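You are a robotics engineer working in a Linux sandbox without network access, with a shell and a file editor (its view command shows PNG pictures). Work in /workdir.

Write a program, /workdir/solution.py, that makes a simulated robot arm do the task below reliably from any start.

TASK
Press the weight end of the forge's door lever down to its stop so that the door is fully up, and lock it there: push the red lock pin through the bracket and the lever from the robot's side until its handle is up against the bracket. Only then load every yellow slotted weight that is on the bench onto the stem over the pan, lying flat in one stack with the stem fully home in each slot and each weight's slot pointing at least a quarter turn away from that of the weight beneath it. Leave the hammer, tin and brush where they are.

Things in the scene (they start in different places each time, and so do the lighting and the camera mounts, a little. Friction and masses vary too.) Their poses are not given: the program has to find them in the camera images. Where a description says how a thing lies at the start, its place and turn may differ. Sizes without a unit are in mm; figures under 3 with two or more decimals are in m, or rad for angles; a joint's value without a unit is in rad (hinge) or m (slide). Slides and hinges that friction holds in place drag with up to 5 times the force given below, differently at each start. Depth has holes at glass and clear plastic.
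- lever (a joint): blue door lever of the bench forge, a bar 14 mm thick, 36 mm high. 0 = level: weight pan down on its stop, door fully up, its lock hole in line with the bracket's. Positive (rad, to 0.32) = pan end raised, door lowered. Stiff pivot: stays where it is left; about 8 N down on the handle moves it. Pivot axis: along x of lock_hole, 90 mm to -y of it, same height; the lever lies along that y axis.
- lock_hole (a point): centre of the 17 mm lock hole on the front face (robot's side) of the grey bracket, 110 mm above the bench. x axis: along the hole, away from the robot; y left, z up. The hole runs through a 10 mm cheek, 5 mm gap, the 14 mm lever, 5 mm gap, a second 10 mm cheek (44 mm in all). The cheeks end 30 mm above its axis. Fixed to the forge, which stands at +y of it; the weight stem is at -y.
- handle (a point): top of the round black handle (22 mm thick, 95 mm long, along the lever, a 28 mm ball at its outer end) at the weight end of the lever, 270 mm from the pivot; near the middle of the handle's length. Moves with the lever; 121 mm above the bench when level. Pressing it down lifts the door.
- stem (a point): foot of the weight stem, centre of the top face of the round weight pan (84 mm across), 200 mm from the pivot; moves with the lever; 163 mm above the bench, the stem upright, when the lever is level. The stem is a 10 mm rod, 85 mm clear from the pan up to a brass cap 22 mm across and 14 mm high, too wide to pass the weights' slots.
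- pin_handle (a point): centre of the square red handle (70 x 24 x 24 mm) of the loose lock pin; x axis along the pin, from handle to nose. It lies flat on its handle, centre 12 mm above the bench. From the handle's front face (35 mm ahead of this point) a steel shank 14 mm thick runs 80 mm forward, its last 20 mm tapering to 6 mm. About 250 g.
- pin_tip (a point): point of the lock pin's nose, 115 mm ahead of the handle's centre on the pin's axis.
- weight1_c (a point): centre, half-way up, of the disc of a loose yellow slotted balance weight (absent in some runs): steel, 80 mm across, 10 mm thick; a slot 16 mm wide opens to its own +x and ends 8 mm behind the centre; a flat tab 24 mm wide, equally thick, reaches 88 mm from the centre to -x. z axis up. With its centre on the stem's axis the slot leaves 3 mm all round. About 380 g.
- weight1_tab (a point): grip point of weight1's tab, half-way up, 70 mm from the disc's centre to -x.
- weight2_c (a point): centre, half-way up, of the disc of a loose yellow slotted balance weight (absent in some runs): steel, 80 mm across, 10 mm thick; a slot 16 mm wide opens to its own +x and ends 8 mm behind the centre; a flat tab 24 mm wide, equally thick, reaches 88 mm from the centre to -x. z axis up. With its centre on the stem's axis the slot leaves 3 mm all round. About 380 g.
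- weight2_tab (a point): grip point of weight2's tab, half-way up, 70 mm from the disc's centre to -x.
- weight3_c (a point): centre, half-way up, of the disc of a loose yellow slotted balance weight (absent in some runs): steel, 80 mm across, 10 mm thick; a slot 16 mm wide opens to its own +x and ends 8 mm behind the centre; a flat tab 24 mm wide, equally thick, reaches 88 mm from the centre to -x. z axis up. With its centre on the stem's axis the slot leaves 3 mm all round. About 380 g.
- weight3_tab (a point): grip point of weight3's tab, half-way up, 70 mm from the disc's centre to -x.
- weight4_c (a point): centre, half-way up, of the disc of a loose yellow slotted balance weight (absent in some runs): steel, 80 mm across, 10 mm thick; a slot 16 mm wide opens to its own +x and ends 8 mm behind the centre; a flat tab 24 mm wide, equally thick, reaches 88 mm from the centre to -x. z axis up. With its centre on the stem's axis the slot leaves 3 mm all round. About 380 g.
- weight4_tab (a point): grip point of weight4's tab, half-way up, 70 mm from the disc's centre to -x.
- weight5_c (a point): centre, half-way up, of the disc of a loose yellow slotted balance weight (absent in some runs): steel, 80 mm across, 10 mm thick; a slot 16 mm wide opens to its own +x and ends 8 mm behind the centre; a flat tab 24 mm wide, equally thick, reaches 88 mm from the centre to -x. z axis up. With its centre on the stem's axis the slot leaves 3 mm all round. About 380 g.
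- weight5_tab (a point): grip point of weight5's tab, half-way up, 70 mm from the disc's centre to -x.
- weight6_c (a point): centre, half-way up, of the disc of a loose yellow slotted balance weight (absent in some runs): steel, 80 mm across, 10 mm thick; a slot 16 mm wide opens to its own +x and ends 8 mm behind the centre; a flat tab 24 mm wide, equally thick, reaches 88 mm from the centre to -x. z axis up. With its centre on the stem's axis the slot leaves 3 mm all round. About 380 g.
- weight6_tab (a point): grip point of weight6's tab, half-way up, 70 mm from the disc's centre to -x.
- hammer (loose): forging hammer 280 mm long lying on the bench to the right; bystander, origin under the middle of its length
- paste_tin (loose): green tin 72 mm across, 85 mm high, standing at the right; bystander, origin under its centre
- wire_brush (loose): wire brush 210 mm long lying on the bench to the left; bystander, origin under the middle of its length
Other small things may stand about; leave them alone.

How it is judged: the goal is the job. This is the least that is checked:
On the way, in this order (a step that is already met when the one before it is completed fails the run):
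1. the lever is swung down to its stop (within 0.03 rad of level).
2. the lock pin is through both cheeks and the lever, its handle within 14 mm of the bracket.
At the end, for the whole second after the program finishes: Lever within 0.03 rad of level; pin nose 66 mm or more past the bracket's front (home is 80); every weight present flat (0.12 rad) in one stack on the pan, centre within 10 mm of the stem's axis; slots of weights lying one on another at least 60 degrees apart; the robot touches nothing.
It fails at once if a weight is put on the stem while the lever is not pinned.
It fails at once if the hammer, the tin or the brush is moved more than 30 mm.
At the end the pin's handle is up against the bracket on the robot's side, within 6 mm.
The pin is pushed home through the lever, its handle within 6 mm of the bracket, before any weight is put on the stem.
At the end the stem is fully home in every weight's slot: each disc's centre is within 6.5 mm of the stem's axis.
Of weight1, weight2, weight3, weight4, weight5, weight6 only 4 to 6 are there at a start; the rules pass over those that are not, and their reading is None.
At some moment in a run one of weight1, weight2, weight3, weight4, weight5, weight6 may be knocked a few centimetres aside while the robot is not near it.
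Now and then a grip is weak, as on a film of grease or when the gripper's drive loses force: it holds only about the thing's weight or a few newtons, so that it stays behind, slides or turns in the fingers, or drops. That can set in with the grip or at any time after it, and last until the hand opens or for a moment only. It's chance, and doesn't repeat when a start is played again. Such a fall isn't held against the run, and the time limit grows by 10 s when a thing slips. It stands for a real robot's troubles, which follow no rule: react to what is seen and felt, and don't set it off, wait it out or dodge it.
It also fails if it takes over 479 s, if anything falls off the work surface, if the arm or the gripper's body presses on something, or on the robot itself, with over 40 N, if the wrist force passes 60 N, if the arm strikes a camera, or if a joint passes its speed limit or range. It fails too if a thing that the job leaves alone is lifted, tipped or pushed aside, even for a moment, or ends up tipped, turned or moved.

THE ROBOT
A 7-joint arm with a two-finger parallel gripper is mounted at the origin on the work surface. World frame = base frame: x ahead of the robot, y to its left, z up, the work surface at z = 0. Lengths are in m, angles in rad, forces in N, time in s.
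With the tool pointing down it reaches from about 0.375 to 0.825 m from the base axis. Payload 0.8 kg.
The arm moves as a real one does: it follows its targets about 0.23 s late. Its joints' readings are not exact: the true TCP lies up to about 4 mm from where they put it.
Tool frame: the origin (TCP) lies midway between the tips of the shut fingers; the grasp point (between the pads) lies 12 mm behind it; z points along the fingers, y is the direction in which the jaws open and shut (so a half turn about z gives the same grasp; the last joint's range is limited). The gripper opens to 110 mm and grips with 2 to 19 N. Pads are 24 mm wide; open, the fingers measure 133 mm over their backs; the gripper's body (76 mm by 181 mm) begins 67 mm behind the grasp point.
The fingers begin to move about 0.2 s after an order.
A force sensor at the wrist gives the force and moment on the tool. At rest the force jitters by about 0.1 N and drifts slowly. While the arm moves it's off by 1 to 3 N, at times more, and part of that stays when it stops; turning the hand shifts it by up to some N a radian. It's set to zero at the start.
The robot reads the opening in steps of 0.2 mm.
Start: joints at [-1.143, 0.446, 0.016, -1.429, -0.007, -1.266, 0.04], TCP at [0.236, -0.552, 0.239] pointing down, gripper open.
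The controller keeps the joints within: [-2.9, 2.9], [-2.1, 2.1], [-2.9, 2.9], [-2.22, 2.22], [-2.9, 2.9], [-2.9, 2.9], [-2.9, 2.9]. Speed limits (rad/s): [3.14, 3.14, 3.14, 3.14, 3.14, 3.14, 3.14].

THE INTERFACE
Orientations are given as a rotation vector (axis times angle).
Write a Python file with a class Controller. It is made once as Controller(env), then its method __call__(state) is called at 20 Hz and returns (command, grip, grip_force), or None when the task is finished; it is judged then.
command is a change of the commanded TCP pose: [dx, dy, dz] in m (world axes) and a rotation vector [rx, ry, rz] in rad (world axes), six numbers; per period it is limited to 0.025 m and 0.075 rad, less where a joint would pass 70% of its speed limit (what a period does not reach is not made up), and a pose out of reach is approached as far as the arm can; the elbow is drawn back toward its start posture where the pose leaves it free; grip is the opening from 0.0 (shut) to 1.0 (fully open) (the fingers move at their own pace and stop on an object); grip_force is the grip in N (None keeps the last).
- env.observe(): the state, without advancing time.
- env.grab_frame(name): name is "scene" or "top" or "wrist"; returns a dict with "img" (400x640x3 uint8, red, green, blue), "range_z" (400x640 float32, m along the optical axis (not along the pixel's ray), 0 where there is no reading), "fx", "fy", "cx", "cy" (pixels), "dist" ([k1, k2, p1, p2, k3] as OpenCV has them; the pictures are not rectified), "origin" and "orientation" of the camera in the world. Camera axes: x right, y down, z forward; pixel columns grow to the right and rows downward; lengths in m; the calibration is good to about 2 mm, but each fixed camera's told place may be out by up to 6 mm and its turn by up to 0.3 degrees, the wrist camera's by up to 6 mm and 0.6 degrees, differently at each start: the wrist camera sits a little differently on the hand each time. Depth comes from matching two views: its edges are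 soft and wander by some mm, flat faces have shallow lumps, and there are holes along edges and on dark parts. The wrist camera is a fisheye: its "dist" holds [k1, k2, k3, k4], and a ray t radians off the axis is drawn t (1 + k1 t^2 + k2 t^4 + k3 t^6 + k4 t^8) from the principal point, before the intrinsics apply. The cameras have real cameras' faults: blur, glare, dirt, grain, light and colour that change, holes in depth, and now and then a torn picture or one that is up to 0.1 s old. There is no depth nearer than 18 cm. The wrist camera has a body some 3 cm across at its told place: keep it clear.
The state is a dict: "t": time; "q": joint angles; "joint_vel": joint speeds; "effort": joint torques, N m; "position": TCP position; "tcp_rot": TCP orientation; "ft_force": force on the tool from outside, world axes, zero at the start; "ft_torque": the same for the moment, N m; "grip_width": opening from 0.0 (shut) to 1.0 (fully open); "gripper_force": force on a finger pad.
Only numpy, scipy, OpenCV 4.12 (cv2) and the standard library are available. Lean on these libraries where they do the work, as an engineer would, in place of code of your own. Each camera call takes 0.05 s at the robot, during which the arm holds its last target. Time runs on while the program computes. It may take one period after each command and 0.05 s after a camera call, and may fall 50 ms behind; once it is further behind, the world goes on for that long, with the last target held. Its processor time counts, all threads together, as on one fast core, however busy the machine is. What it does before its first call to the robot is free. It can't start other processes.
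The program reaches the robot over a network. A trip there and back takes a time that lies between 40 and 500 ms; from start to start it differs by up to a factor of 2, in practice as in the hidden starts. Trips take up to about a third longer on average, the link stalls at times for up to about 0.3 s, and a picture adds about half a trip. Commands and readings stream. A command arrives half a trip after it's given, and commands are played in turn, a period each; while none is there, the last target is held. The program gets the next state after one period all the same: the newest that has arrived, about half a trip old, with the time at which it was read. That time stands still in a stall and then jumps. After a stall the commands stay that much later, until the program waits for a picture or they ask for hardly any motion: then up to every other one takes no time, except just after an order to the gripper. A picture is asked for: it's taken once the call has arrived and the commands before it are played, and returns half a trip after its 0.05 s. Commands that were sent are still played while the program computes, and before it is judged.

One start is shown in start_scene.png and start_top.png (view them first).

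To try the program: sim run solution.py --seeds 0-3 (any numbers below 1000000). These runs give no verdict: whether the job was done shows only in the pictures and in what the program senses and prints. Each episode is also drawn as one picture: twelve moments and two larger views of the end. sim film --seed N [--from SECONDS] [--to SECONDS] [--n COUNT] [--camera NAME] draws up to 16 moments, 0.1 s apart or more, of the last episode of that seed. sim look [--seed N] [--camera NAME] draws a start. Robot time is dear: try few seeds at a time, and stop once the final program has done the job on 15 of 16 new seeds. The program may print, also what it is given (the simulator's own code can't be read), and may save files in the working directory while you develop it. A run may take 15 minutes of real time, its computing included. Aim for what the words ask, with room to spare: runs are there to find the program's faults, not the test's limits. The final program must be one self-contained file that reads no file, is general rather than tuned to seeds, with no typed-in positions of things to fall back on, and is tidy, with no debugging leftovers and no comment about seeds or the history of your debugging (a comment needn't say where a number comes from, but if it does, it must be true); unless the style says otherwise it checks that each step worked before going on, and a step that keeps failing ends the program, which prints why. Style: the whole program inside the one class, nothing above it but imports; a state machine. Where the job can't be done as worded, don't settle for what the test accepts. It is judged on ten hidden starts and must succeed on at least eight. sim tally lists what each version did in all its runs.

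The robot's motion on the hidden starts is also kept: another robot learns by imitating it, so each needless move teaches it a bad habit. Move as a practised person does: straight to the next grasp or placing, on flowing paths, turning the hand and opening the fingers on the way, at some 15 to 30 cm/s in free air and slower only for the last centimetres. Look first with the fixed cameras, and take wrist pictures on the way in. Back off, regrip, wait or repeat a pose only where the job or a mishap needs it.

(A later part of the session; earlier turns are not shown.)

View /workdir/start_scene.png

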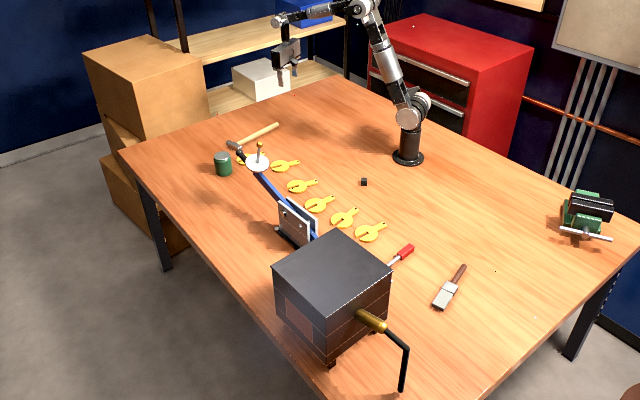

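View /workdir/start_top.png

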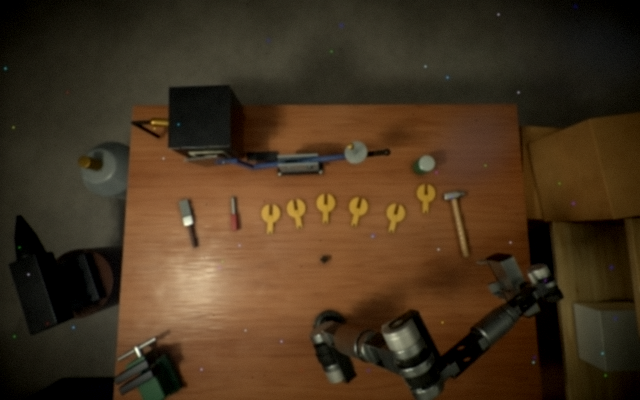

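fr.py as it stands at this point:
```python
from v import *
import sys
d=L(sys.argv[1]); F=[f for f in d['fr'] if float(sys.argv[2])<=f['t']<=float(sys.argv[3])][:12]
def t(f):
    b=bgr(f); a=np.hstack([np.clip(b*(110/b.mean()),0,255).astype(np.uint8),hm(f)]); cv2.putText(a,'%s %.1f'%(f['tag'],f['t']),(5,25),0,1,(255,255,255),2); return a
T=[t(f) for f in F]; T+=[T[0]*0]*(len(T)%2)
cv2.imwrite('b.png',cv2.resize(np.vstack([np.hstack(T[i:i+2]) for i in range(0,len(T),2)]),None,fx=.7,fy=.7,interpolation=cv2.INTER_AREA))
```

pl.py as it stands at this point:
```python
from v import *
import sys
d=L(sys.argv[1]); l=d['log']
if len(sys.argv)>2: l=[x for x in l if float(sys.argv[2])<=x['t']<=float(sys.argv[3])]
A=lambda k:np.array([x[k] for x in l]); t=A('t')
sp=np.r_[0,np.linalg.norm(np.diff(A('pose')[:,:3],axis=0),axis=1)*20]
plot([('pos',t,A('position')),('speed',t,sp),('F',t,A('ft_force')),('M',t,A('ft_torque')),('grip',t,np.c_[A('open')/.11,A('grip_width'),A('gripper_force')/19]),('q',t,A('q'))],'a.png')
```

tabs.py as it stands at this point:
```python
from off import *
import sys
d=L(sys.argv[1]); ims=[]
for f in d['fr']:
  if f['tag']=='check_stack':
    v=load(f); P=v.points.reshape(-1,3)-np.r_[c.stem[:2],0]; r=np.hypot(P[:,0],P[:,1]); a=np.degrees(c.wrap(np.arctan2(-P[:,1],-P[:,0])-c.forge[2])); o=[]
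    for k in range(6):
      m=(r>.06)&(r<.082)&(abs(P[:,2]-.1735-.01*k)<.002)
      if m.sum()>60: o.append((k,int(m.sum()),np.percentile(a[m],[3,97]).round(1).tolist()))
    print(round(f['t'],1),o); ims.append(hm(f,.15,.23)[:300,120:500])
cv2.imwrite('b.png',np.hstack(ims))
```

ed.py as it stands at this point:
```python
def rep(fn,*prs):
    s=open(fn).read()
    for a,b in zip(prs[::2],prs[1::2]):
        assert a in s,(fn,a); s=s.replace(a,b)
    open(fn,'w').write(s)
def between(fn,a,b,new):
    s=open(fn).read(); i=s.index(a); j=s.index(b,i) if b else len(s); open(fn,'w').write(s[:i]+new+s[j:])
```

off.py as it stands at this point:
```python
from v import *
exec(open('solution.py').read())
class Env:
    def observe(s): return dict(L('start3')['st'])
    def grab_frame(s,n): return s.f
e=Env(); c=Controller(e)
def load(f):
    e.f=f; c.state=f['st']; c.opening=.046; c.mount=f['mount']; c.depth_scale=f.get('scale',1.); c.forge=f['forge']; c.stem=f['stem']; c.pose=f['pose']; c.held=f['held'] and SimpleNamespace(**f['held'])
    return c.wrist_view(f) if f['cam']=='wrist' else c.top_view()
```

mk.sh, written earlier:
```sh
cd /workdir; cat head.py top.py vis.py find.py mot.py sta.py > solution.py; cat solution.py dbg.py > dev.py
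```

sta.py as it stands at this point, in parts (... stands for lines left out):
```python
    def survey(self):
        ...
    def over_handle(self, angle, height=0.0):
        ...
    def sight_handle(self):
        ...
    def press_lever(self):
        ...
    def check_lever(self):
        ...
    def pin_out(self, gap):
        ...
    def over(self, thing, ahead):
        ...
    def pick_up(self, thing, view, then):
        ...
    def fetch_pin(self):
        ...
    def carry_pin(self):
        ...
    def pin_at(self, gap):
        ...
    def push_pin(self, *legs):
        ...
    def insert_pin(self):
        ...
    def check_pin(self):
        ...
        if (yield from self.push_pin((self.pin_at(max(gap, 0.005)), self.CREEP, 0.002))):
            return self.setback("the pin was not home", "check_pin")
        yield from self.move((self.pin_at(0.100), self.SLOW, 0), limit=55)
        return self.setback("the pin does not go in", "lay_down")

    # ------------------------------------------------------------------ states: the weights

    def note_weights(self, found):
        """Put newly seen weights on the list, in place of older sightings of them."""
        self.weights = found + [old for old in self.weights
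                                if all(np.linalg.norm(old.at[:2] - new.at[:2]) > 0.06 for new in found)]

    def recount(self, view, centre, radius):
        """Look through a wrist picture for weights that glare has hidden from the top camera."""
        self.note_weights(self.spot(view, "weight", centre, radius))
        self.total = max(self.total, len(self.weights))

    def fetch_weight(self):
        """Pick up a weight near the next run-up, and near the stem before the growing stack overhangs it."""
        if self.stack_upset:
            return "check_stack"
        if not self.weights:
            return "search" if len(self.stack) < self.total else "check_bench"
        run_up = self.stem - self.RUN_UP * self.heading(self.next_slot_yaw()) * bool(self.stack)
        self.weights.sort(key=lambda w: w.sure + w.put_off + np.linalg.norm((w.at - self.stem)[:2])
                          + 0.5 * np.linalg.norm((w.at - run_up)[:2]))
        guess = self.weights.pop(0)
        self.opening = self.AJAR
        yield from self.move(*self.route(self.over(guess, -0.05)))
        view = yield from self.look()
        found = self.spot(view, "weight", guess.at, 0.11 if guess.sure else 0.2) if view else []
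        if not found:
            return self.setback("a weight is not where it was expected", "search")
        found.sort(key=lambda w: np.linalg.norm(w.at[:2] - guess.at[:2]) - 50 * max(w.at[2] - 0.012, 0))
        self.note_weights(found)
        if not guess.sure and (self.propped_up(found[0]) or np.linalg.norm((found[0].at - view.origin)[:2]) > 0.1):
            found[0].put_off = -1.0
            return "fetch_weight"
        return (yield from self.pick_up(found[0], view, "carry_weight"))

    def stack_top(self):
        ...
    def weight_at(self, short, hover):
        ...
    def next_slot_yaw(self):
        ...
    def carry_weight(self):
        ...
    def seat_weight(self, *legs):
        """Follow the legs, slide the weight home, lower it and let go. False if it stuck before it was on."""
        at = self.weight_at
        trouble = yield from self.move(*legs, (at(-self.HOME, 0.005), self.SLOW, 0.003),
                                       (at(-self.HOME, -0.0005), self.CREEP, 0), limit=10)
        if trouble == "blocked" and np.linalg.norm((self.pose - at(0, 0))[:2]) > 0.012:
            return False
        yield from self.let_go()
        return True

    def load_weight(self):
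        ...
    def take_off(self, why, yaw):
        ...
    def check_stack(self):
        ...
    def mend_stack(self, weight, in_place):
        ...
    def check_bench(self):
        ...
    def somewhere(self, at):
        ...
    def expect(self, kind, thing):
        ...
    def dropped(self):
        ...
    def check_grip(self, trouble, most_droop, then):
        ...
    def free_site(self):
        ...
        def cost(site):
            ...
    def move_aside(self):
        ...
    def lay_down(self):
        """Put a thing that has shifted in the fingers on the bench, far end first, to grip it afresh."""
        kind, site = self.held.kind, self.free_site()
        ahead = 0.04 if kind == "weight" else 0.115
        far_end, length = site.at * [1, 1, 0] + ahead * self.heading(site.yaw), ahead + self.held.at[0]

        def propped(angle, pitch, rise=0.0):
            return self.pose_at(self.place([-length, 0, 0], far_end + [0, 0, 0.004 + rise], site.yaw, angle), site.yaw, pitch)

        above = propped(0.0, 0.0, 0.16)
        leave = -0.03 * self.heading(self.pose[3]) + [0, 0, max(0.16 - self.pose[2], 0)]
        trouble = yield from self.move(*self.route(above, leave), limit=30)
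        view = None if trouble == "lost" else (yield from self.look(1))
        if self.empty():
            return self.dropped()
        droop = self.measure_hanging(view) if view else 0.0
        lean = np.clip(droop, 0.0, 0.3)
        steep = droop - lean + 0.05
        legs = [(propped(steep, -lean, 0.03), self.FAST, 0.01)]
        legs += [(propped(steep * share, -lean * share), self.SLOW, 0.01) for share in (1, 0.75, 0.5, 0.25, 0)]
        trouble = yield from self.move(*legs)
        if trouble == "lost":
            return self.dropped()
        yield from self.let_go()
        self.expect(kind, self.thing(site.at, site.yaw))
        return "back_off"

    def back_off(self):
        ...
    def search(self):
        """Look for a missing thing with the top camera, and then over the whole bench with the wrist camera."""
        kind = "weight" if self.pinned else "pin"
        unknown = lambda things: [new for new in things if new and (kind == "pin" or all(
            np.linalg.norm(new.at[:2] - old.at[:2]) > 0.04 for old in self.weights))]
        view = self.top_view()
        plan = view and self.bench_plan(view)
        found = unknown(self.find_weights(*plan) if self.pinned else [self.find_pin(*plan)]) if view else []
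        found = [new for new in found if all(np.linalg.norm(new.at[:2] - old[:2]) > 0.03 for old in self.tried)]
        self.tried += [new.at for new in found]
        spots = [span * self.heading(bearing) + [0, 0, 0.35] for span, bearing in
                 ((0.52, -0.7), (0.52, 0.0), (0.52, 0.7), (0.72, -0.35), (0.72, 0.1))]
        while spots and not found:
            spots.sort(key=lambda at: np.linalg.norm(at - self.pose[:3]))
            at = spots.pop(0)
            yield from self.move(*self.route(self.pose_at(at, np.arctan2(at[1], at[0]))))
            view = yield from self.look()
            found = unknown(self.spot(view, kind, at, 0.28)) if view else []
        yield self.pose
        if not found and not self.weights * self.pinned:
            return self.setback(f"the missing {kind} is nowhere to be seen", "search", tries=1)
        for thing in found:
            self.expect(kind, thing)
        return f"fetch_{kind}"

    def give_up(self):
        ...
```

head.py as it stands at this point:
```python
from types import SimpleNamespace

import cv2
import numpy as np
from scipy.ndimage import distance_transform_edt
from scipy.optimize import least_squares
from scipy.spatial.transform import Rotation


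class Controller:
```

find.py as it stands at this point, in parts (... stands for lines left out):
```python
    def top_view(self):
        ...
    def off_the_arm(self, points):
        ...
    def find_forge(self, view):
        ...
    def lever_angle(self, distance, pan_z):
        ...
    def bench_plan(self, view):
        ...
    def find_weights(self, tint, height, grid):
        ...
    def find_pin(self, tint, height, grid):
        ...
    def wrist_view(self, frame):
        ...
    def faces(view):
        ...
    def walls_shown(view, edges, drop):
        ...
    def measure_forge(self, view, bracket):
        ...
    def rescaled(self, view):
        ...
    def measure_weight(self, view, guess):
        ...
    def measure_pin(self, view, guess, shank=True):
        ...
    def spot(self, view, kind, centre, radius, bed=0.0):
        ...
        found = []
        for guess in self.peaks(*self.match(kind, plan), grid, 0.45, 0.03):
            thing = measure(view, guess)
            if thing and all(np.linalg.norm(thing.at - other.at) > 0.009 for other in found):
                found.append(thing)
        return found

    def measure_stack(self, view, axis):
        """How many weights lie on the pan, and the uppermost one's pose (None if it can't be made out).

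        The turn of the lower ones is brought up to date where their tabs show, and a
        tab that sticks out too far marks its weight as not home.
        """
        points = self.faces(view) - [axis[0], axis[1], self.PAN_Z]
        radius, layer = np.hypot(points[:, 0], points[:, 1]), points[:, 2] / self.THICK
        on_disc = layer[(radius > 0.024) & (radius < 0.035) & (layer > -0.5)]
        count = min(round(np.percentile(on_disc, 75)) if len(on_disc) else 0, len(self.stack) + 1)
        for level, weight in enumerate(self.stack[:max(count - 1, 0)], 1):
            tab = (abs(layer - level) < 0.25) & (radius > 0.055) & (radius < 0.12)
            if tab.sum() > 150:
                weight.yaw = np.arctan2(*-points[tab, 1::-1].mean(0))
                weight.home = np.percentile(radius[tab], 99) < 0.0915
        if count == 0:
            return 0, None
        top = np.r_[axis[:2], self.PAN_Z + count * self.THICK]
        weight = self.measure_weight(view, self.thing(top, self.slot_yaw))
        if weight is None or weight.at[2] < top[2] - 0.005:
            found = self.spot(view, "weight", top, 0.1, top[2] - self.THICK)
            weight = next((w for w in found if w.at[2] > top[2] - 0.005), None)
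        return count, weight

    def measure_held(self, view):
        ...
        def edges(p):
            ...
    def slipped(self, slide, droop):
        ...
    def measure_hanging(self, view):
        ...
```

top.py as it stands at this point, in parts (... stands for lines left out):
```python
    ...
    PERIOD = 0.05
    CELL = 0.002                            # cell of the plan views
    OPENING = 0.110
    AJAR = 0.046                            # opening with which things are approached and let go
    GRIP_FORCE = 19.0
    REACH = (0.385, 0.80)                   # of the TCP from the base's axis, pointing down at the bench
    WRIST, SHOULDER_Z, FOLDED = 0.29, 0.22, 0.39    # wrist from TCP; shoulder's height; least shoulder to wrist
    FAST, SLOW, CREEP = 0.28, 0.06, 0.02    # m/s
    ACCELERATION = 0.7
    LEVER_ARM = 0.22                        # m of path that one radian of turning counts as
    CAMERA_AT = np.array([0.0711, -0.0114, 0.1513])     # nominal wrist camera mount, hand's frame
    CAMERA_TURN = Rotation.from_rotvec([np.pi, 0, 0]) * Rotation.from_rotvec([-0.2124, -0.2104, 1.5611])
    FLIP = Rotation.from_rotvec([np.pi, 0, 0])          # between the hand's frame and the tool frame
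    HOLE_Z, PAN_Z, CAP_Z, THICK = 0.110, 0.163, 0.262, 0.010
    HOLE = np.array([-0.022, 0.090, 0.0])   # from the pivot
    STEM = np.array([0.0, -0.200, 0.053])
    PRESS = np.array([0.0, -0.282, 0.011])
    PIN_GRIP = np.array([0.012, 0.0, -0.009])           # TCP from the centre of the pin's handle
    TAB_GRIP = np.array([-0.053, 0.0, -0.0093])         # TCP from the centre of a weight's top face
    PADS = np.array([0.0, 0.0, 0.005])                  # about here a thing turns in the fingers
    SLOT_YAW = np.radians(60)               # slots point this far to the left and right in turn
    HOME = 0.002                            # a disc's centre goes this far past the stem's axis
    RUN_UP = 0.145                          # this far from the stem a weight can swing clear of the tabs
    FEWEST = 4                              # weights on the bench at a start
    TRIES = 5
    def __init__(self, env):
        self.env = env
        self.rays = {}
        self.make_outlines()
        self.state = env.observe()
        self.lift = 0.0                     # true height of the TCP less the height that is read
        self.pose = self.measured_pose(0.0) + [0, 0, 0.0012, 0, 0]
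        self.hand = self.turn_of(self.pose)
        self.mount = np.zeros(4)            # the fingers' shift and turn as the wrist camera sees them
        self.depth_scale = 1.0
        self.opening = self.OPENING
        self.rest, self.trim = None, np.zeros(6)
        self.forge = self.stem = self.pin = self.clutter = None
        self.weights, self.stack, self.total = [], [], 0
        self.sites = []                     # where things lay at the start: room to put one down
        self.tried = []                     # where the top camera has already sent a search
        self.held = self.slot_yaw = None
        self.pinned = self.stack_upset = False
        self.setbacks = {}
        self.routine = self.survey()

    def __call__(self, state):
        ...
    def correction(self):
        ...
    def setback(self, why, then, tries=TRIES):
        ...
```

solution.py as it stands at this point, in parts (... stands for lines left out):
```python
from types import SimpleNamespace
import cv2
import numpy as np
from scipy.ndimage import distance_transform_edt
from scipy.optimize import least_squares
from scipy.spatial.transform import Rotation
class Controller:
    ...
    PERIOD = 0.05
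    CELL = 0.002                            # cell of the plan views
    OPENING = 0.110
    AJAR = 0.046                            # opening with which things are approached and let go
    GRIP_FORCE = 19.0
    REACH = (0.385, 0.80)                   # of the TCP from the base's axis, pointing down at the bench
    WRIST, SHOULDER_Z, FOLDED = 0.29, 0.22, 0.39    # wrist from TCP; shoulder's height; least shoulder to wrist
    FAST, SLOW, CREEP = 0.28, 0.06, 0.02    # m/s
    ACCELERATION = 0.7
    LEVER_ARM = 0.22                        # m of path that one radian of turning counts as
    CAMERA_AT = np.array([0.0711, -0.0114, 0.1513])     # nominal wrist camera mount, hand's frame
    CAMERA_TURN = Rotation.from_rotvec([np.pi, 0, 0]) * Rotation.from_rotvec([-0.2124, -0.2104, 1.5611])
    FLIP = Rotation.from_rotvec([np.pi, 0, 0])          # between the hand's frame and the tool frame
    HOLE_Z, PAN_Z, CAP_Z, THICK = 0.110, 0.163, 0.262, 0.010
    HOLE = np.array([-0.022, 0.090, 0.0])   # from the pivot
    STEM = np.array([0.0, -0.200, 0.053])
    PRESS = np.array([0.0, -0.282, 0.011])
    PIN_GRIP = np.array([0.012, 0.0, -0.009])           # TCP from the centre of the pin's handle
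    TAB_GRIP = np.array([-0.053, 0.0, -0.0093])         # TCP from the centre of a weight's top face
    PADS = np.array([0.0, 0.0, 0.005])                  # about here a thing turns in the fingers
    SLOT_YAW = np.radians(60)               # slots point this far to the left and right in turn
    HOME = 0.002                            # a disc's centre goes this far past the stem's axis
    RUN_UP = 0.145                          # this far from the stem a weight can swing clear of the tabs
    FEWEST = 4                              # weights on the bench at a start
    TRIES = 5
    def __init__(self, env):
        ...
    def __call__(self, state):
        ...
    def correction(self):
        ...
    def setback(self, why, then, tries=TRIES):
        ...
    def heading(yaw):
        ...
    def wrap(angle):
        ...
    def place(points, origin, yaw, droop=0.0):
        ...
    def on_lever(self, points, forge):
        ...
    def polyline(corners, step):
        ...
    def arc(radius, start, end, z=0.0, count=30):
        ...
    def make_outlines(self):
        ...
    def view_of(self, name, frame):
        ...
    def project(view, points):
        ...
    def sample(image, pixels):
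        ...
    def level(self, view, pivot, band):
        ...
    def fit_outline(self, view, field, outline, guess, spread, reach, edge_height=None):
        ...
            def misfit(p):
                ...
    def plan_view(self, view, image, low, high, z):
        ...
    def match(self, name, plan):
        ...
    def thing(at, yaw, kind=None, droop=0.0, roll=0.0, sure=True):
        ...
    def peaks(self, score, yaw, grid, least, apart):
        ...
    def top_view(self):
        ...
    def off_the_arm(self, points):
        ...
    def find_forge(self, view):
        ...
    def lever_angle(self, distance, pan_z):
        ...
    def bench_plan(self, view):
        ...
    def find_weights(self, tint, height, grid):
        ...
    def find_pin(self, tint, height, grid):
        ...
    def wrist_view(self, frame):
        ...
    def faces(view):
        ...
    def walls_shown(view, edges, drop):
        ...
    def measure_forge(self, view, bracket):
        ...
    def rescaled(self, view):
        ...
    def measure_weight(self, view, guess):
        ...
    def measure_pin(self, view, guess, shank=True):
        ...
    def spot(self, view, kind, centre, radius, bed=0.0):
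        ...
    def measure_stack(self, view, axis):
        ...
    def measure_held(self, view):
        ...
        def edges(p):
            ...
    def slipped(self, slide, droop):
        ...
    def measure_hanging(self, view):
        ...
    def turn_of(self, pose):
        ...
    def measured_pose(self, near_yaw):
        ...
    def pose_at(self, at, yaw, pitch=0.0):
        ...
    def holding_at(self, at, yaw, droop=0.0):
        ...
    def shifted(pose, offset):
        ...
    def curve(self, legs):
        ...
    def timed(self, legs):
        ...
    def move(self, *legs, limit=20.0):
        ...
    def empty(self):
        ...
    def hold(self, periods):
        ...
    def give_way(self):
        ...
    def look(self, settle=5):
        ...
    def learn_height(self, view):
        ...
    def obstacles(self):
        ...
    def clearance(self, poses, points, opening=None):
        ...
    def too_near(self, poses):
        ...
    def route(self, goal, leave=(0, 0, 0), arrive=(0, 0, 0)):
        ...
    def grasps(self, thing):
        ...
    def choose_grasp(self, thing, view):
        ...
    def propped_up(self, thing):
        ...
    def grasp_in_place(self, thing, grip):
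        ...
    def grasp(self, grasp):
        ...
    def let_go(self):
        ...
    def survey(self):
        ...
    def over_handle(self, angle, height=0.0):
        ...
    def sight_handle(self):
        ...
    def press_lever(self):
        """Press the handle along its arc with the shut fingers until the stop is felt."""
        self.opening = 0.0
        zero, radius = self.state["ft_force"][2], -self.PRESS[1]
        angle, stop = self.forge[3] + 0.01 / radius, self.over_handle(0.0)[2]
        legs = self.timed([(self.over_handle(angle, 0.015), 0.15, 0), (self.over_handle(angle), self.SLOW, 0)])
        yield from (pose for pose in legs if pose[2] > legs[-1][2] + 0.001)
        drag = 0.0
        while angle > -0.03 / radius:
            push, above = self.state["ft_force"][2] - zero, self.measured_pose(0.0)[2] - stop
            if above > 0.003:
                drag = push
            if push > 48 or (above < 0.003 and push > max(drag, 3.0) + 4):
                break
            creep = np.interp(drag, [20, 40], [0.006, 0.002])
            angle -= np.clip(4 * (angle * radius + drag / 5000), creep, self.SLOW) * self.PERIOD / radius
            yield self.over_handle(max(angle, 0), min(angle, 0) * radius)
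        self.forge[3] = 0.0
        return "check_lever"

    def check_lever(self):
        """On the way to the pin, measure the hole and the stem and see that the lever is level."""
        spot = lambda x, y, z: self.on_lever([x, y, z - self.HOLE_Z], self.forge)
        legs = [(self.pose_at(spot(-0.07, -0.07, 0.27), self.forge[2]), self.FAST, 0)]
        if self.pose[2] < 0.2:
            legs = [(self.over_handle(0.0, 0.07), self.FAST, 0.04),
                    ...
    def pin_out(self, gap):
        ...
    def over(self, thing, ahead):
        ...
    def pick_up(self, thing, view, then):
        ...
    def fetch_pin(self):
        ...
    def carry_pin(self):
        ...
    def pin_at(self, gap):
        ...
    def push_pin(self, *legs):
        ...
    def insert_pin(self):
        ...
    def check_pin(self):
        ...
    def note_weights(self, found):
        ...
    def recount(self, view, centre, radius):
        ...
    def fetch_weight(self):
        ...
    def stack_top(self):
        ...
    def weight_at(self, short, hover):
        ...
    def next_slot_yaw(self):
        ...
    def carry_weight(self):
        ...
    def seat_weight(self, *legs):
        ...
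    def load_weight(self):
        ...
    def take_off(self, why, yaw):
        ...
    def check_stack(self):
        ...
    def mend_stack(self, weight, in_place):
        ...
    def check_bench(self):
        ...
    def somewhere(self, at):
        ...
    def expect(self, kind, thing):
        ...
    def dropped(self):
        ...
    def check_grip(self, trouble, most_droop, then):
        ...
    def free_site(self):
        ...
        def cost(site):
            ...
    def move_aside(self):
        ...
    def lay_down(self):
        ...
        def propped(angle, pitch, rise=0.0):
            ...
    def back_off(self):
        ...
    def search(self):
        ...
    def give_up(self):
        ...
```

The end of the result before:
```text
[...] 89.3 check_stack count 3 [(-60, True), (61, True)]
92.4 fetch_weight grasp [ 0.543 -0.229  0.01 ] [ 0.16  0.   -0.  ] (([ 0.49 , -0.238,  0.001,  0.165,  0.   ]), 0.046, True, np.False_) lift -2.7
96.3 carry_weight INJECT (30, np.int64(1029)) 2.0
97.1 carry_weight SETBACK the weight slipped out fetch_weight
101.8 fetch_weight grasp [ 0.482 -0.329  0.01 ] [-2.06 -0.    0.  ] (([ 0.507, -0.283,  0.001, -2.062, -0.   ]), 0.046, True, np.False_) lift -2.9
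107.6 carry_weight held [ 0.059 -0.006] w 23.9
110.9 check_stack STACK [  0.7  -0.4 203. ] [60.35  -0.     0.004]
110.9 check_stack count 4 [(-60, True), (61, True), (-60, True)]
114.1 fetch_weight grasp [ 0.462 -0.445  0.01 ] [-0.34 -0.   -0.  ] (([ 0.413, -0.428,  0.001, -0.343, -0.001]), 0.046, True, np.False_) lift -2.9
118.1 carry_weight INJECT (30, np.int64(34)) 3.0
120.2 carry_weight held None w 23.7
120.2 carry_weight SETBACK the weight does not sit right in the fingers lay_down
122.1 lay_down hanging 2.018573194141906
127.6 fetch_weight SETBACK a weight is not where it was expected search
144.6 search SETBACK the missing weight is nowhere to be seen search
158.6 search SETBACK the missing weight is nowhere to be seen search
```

```bash
cd /workdir && sim film --seed 8 --from 117 --to 129 --n 16; python3 fr.py rbe23 119 135; python3 pl.py rbe23 116 130
```

```text
picture: /workdir/pics/part_3_8.png
```

View /workdir/pics/part_3_8.png

View /workdir/b.png

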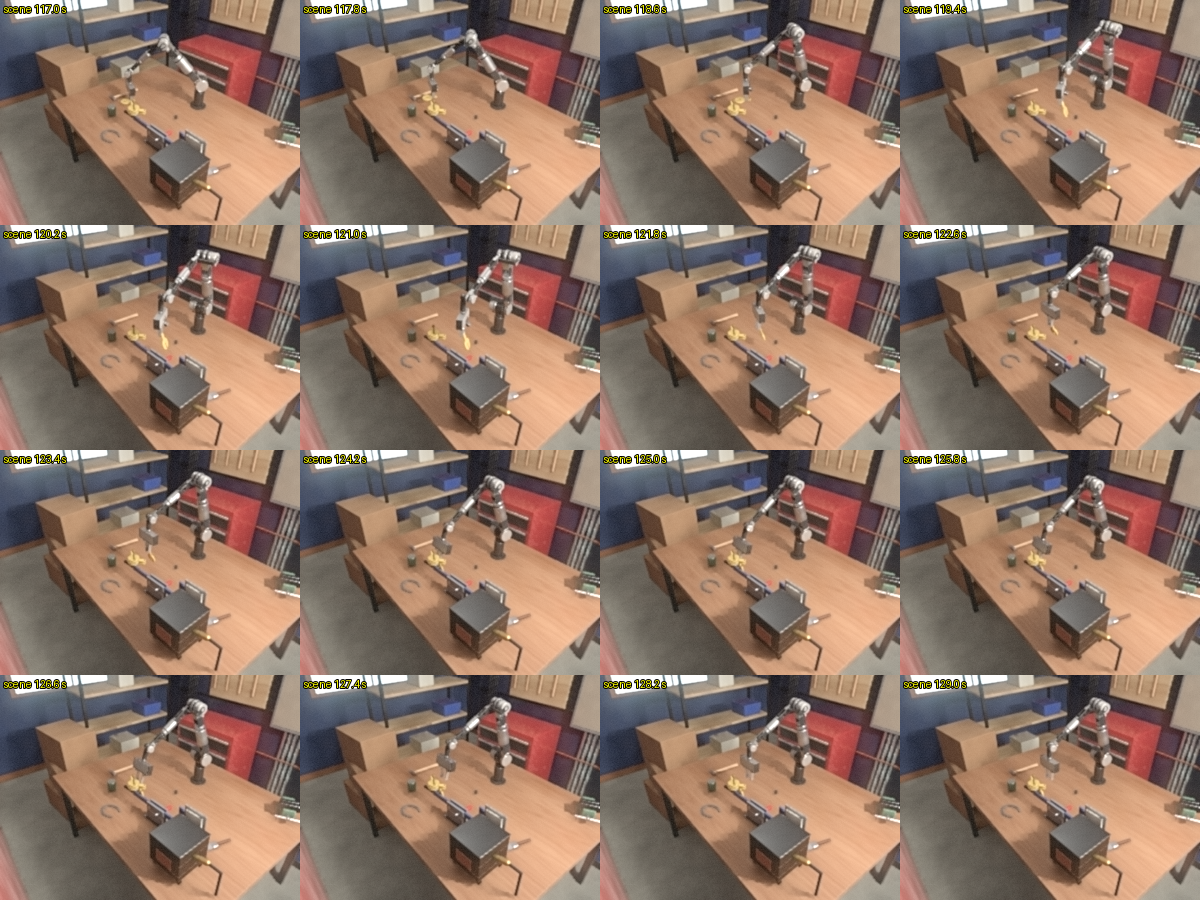

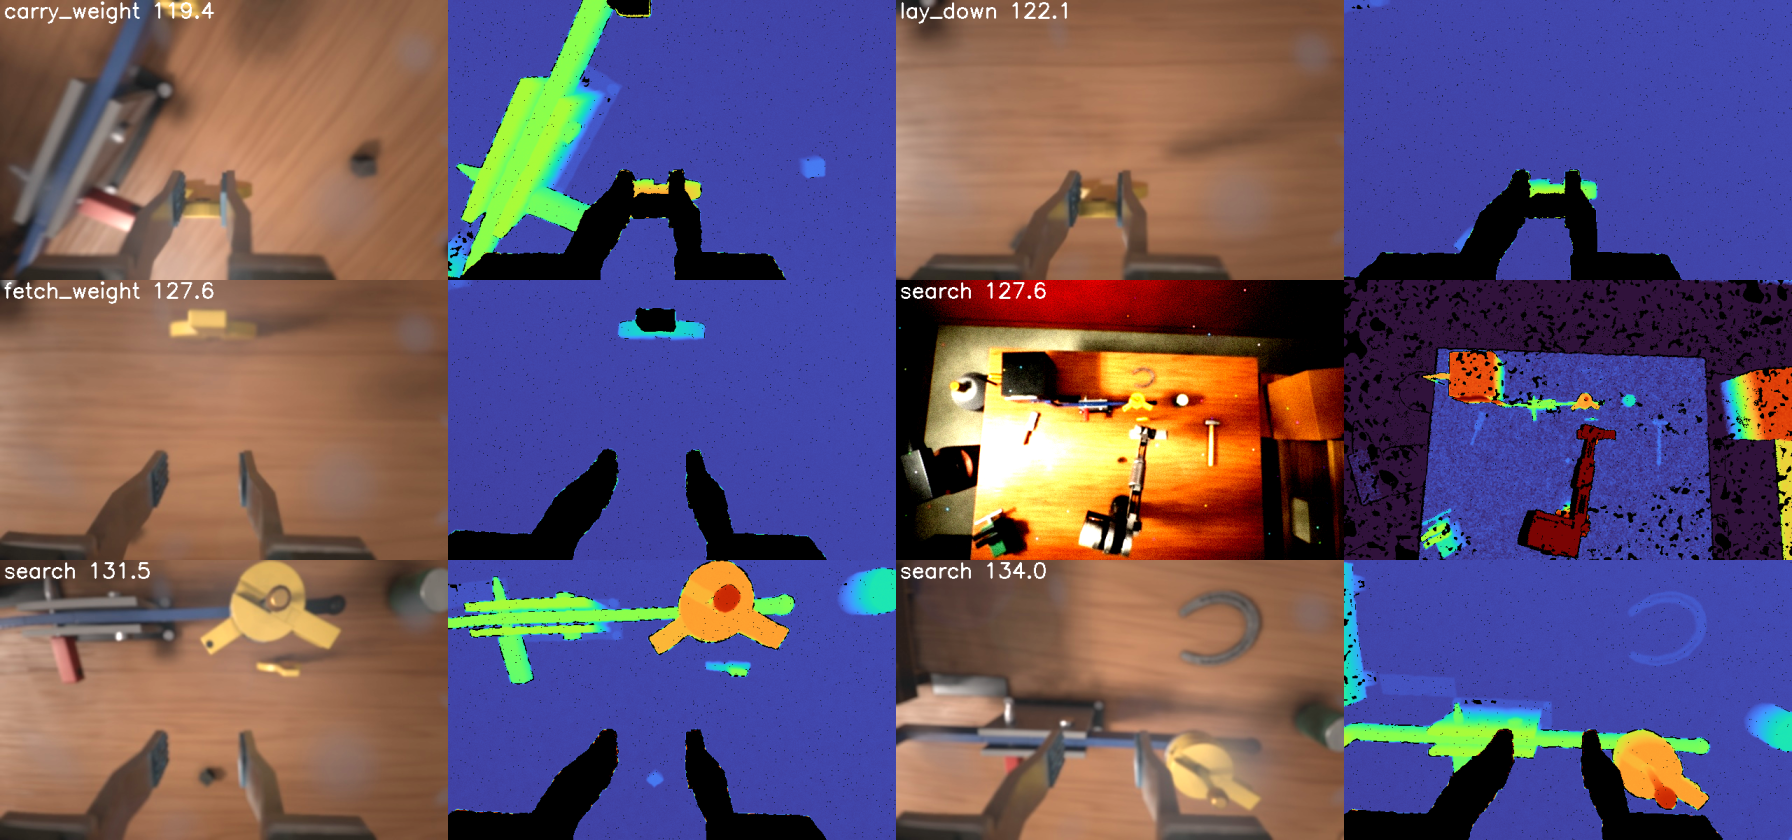

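```bash
cd /workdir && python3 pl.py r006d 57 77; python3 tabs.py r006d
```

View /workdir/a.png

View /workdir/b.png

```text
37.3 [(0, 1079, [52.8, 69.3])]
49.8 [(0, 1625, [52.3, 68.9]), (1, 1101, [-68.7, -52.0])]
69.0 [(0, 938, [51.7, 69.8]), (1, 1531, [-55.0, -38.1])]
75.8 [(0, 1633, [53.3, 69.8]), (1, 1124, [-70.1, -52.8])]
87.7 [(1, 1686, [-69.8, -53.1]), (2, 1109, [52.7, 69.5])]
99.8 [(0, 619, [61.6, 70.2]), (2, 1592, [43.3, 60.4]), (3, 1099, [-68.9, -52.4])]
113.0 [(2, 401, [-69.3, 50.1]), (3, 1708, [-69.4, -52.3]), (4, 1103, [52.9, 69.9])]
```

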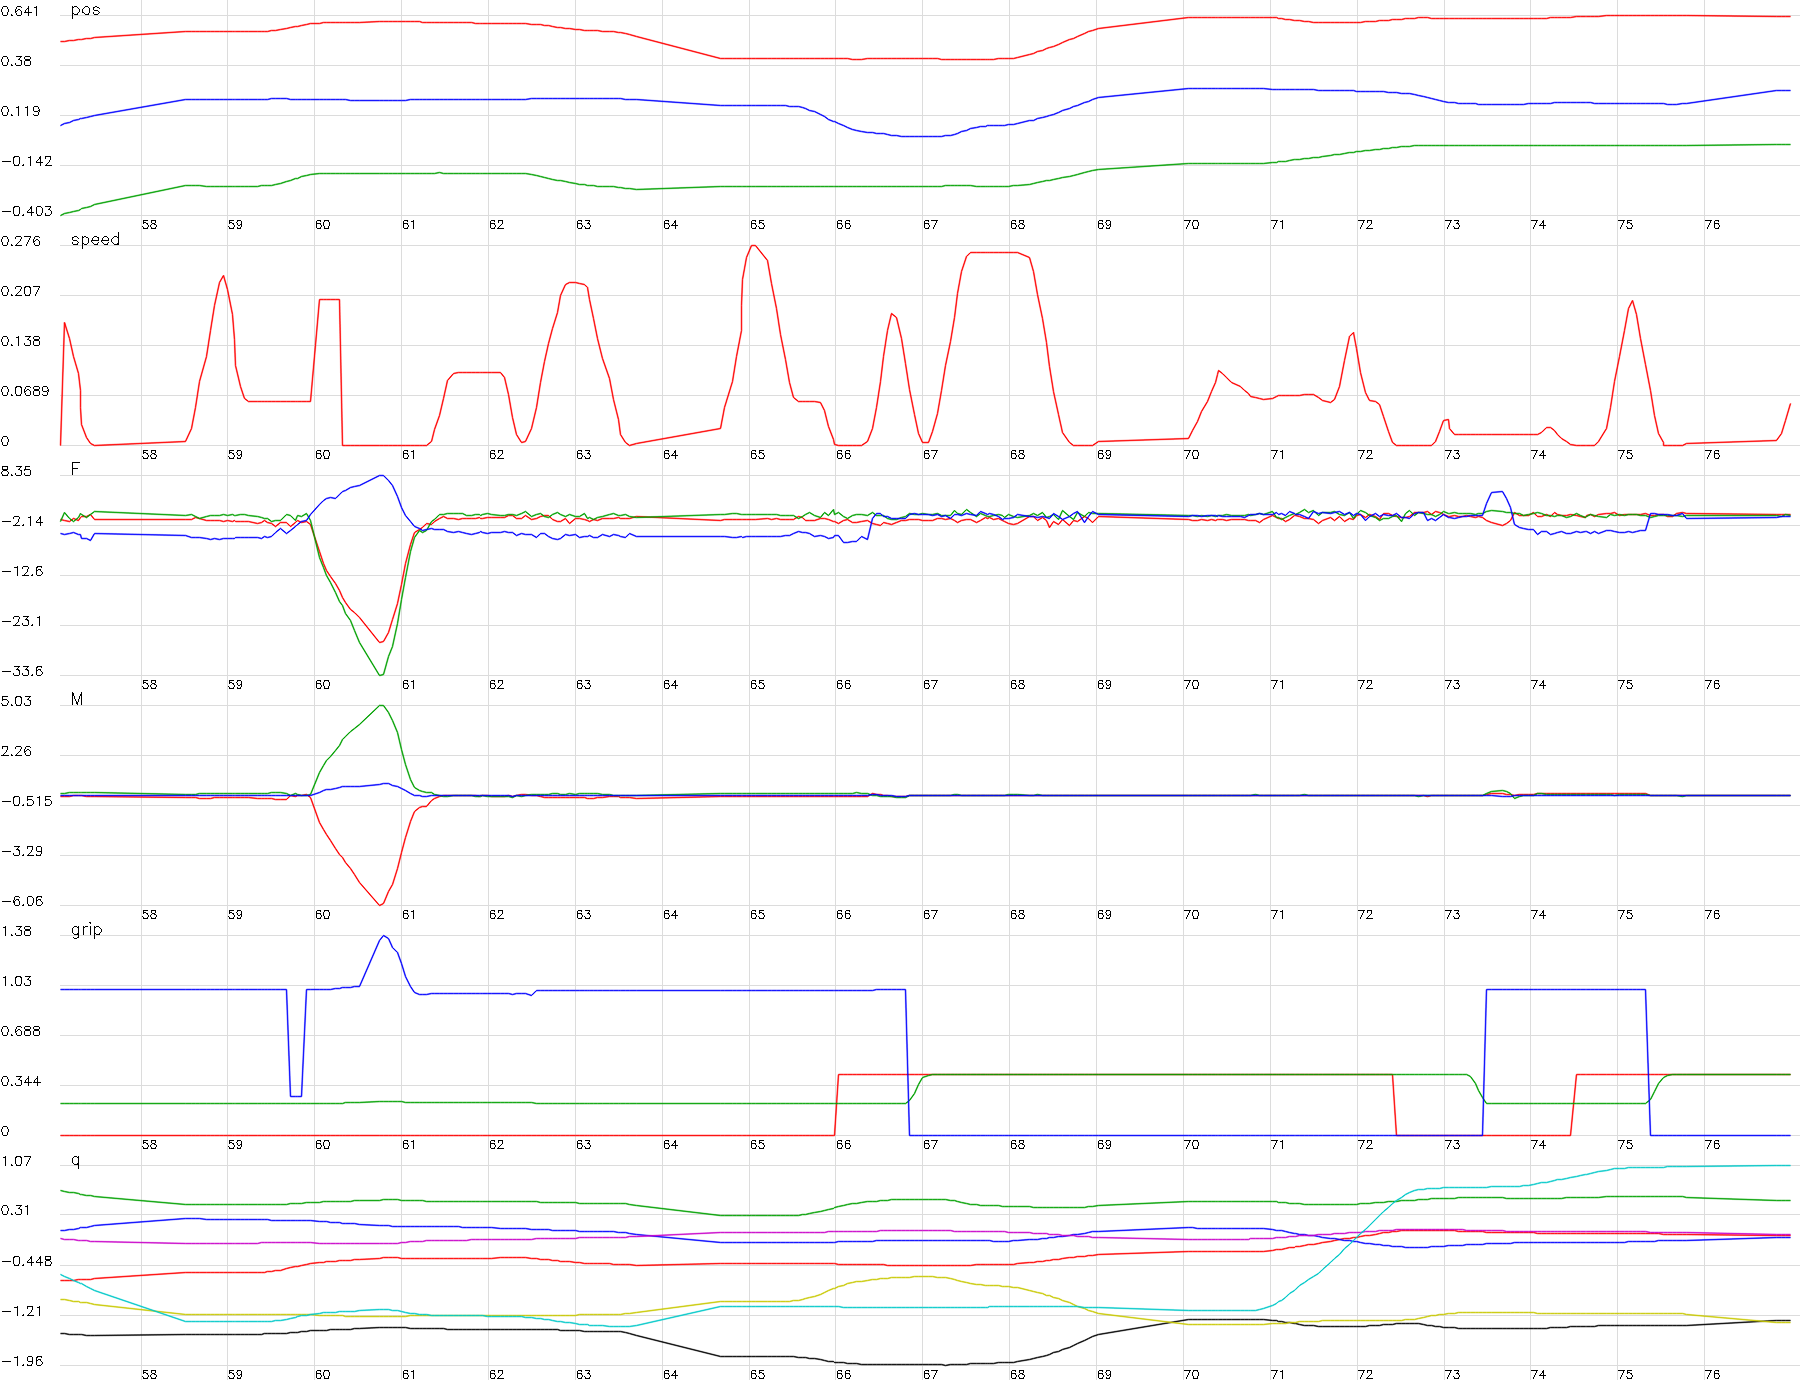

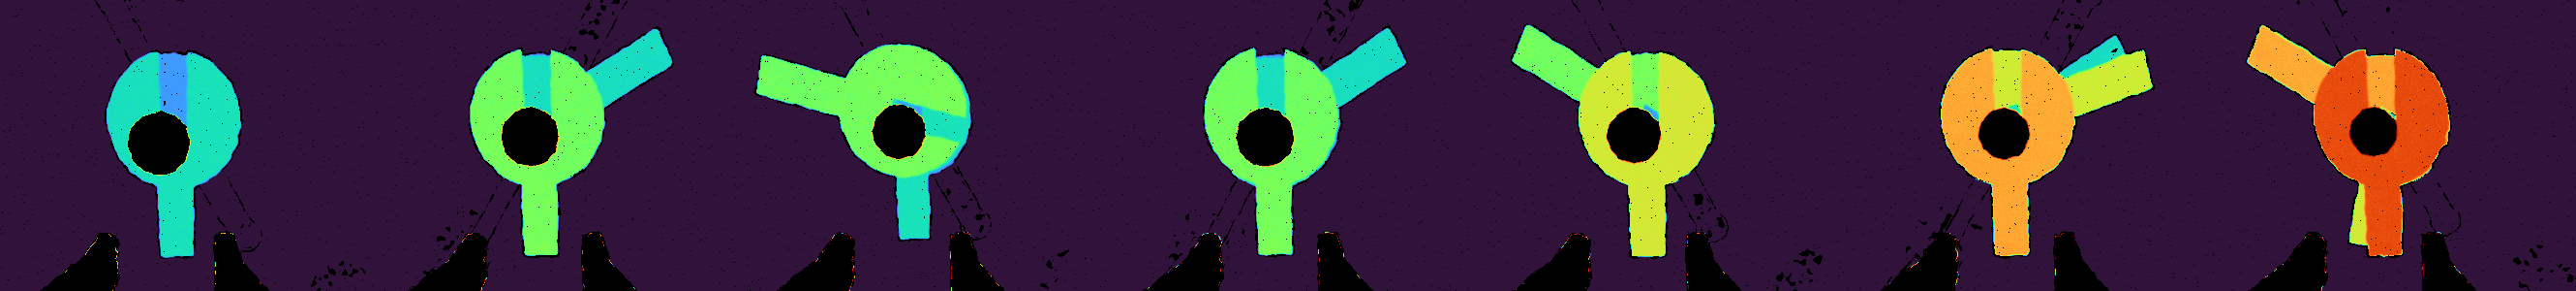

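```bash
cd /workdir && python3 - <<'E'
from ed import *
rep('sta.py','''        lean = np.clip(droop, 0.0, 0.3)
        steep = droop - lean + 0.05
        legs = [(propped(steep, -lean, 0.03), self.FAST, 0.01)]
        legs += [(propped(steep * share, -lean * share), self.SLOW, 0.01) for share in (1, 0.75, 0.5, 0.25, 0)]
        trouble = yield from self.move(*legs)
''','''        for lean in np.minimum(max(droop, 0.0), [0.7, 0.55, 0.4, 0.25]):
            steep = droop - lean + 0.05
            poses = [propped(steep * share, -lean * share) for share in (1, 0.75, 0.5, 0.25, 0)]
            if self.too_near(poses).max() < 0.005:
                break
        trouble = yield from self.move((propped(steep, -lean, 0.03), self.FAST, 0.01),
                                       *[(pose, self.SLOW, 0.01) for pose in poses], limit=40)
''')
rep('sta.py','''(at(-self.HOME, 0.005), self.SLOW, 0.003)''','''(at(-self.HOME, 0.005), 0.8 * self.SLOW, 0.003)''')
E
sed -n 1,200p fr.py; python3 fr.py r7e91 64 77
```

View /workdir/b.png

```text
from v import *
import sys
d=L(sys.argv[1]); F=[f for f in d['fr'] if float(sys.argv[2])<=f['t']<=float(sys.argv[3])][:12]
def t(f):
    b=bgr(f); a=np.hstack([np.clip(b*(110/b.mean()),0,255).astype(np.uint8),hm(f)]); cv2.putText(a,'%s %.1f'%(f['tag'],f['t']),(5,25),0,1,(255,255,255),2); return a
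T=[t(f) for f in F]; T+=[T[0]*0]*(len(T)%2)
cv2.imwrite('b.png',cv2.resize(np.vstack([np.hstack(T[i:i+2]) for i in range(0,len(T),2)]),None,fx=.7,fy=.7,interpolation=cv2.INTER_AREA))
```

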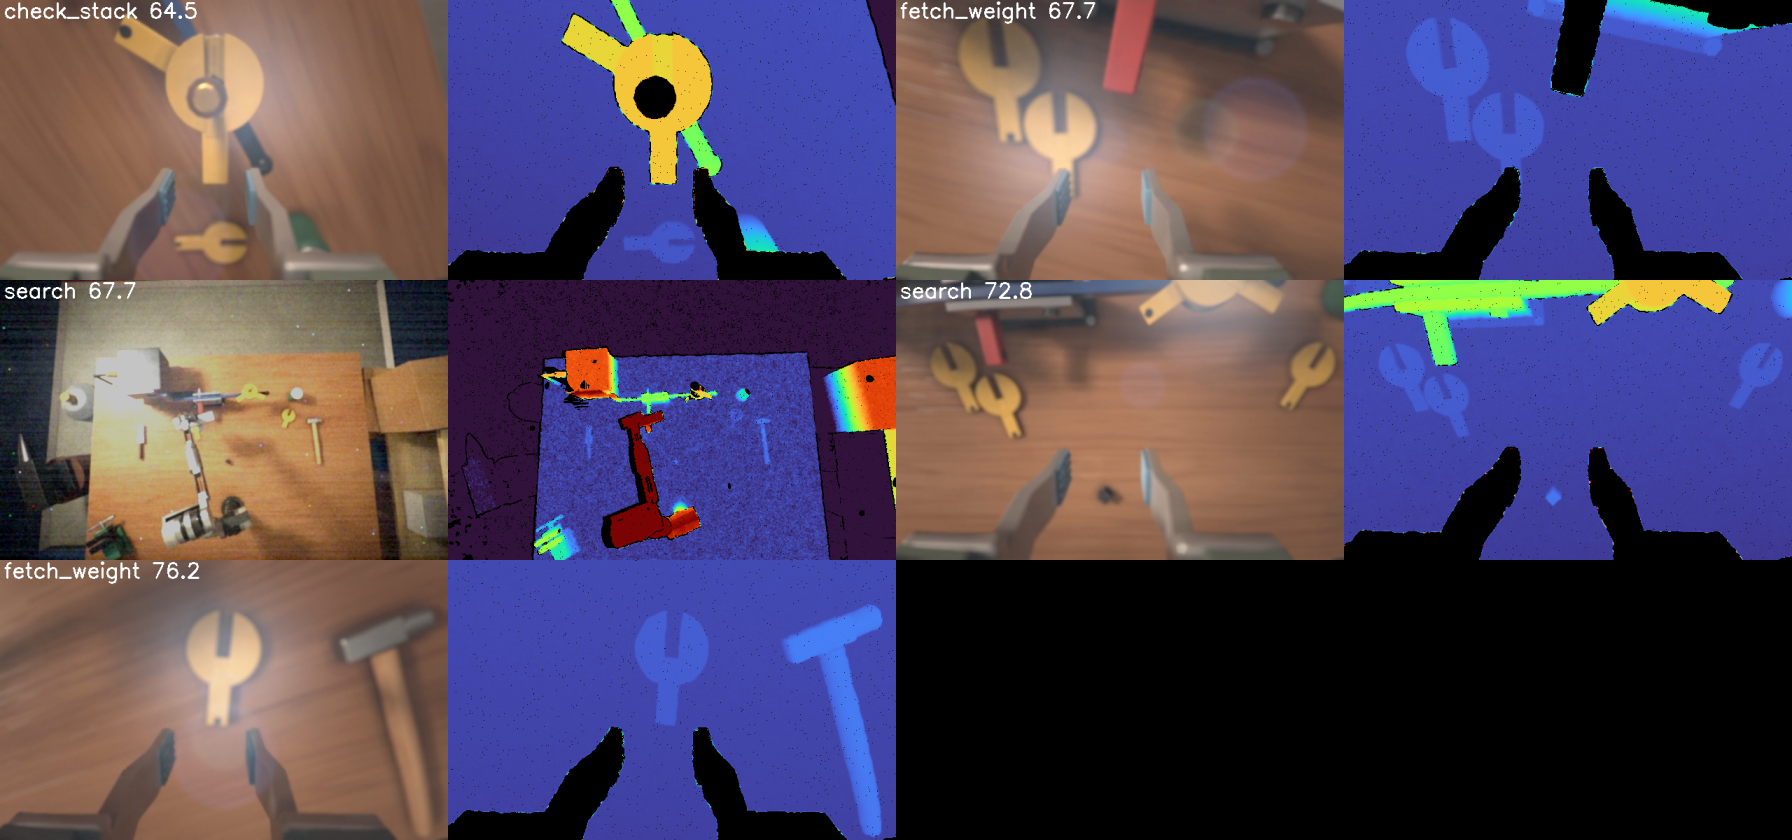

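```bash
cd /workdir && python3 - <<'E'
from ed import *
rep('head.py','import least_squares','import least_squares, linear_sum_assignment')
rep('head.py','from scipy.spatial.transform','from scipy.spatial.distance import cdist\nfrom scipy.spatial.transform')
between('find.py','    def spot(','    def measure_stack','''    def glimpse(self, view, kind, centre, radius, bed=0.0):
        """Rough poses, likeliest first, of things of a kind around a point, lying at the height of the bed."""
        z = self.THICK if kind == "weight" else 0.018
        height, grid = self.plan_view(view, view.height, centre[:2] - radius, centre[:2] + radius, bed + z)
        known = np.isfinite(height) & (height < bed + 0.06)
        height = np.where(known, np.maximum(height - bed, 0), 0).astype(np.float32)
        filled = cv2.blur(height, (7, 7)) / np.maximum(cv2.blur(known.astype(np.float32), (7, 7)), 0.1)
        plan = np.clip(np.where(known, height, filled) / z, 0, 2.5)
        return self.peaks(*self.match(kind, plan), grid, 0.45, 0.03)

    def spot(self, view, kind, centre, radius, bed=0.0):
        """Measured poses of those glimpsed things that prove to be of the kind."""
        measure, found = self.measure_weight if kind == "weight" else self.measure_pin, []
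        for guess in self.glimpse(view, kind, centre, radius, bed):
            thing = measure(view, guess)
            if thing and all(np.linalg.norm(thing.at - other.at) > 0.009 for other in found):
                found.append(thing)
        return found

''')
between('sta.py','    def note_weights','    def recount','''    def note_weights(self, found):
        """Put newly seen weights on the list, each in place of an older sighting of it, even if since knocked aside."""
        if found and self.weights:
            moved = np.minimum(cdist([old.at[:2] for old in self.weights], [new.at[:2] for new in found]), 0.09)
            seen_again = [old for old, new in zip(*linear_sum_assignment(moved)) if moved[old, new] < 0.09]
            self.weights = [weight for old, weight in enumerate(self.weights) if old not in seen_again]
        self.weights = found + self.weights

    def untried(self, things):
        """Those of the things that no search has led to yet, marked as tried."""
        things = [new for new in things if all(np.linalg.norm(new.at[:2] - old[:2]) > 0.03 for old in self.tried)]
        self.tried += [new.at for new in things]
        return things

''')
between('sta.py','        guess = self.weights.pop(0)','        if not guess.sure and (self.propped','''        guess = self.weights[0]
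        self.opening = self.AJAR
        yield from self.move(*self.route(self.over(guess, -0.05)))
        view = yield from self.look()
        radius = 0.13 if guess.sure else 0.2
        found = self.spot(view, "weight", guess.at, radius) if view else []
        found.sort(key=lambda w: np.linalg.norm(w.at[:2] - guess.at[:2]) - 50 * max(w.at[2] - 0.012, 0))
        self.note_weights(found)
        self.weights = [weight for weight in self.weights if weight is not guess]
        if not found:
            hints = self.untried(self.glimpse(view, "weight", guess.at, radius)[:1]) if view else []
            for hint in hints:
                hint.put_off = -1.0
            self.note_weights(hints)
            return self.setback("a weight is not where it was expected", "fetch_weight" if hints else "search")
''')
rep('sta.py','''        found = [new for new in found if all(np.linalg.norm(new.at[:2] - old[:2]) > 0.03 for old in self.tried)]
        self.tried += [new.at for new in found]
''','''        found = self.untried(found)
''')
rep('top.py','# where the top camera has already sent a search','# rough sightings that a search has already followed up')
E
sh mk.sh; python3 - <<'E'
from off import *
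d=L('r7e91'); f=[f for f in d['fr'] if abs(f['t']-67.7)<.1 and f['cam']=='wrist'][0]; v=load(f); at=np.array([.56,.18,.01])
print([(w.at.round(3),w.yaw) for w in c.glimpse(v,'weight',at,.13)]); print([(w.at.round(3),w.yaw) for w in c.spot(v,'weight',at,.13)])
E
```

```text
[(array([0.668, 0.082, 0.01 ]), np.float64(-1.2217304763960306)), (array([0.664, 0.134, 0.01 ]), np.float64(1.3962634015954636)), (array([0.63 , 0.128, 0.01 ]), np.float64(1.9198621771937623)), (array([0.63, 0.08, 0.01]), np.float64(-1.9198621771937623)), (array([0.504, 0.224, 0.01 ]), np.float64(0.3490658503988659)), (array([0.638, 0.05 , 0.01 ]), np.float64(-1.7453292519943295)), (array([0.67 , 0.052, 0.01 ]), np.float64(-1.2217304763960306)), (array([0.558, 0.296, 0.01 ]), np.float64(0.17453292519943295)), (array([0.648, 0.17 , 0.01 ]), np.float64(1.5707963267948966)), (array([0.51, 0.27, 0.01]), np.float64(-2.9670597283903604))]
[(array([0.557, 0.298, 0.01 ]), np.float64(0.27523481376309744))]
```

```bash
cd /workdir && cat > t14.py <<'E'
from off import *
import glob,os
src=open('solution.py').read()
for top in (2.5,1.5,1.2,1.0):
  exec(src.replace('/ z, 0, 2.5)','/ z, 0, %f)'%top)); import off; off.c=c=Controller(e); tot=0; out=[]
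  for n in 'r7e91','rbe23','r006d','r6aaa':
    for f in L(n)['fr']:
      if f['cam']=='wrist' and f['tag'] in('fetch_weight','search','check_lever'):
        v=load(f); S=c.spot(v,'weight',v.origin*[1,1,0],.15 if f['tag']=='fetch_weight' else .3); out.append(len(S))
        if n=='r7e91' and abs(f['t']-67.7)<.1: print([w.at[:2].round(3).tolist() for w in c.glimpse(v,'weight',np.array([.56,.18,.01]),.13)])
        if n=='r7e91' and abs(f['t']-50.9)<.1: print([w.at.round(3).tolist() for w in S])
  print(top,sum(out),''.join(map(str,out)))
E
python3 t14.py
```

```text
[[0.512, -0.319, 0.018]]
[[0.668, 0.082], [0.664, 0.134], [0.63, 0.128], [0.63, 0.08], [0.504, 0.224], [0.638, 0.05], [0.67, 0.052], [0.558, 0.296], [0.648, 0.17], [0.51, 0.27]]
2.5 57 4111111121101322212221110000000000032111213122111
[[0.512, -0.319, 0.018]]
[[0.504, 0.224], [0.666, 0.082], [0.628, 0.13], [0.662, 0.134], [0.628, 0.08], [0.558, 0.296], [0.51, 0.27]]
1.5 57 4111111121101322212221110000000000032111213122111
[[0.512, -0.319, 0.018]]
[[0.504, 0.224], [0.558, 0.296], [0.666, 0.08], [0.51, 0.27], [0.626, 0.13]]
1.2 57 4111111121101322212221110000000000032111213122111
[[0.512, -0.319, 0.018]]
[[0.504, 0.224], [0.558, 0.296], [0.51, 0.27]]
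1.0 57 4111111121101322212221110000000000032111213122111
```

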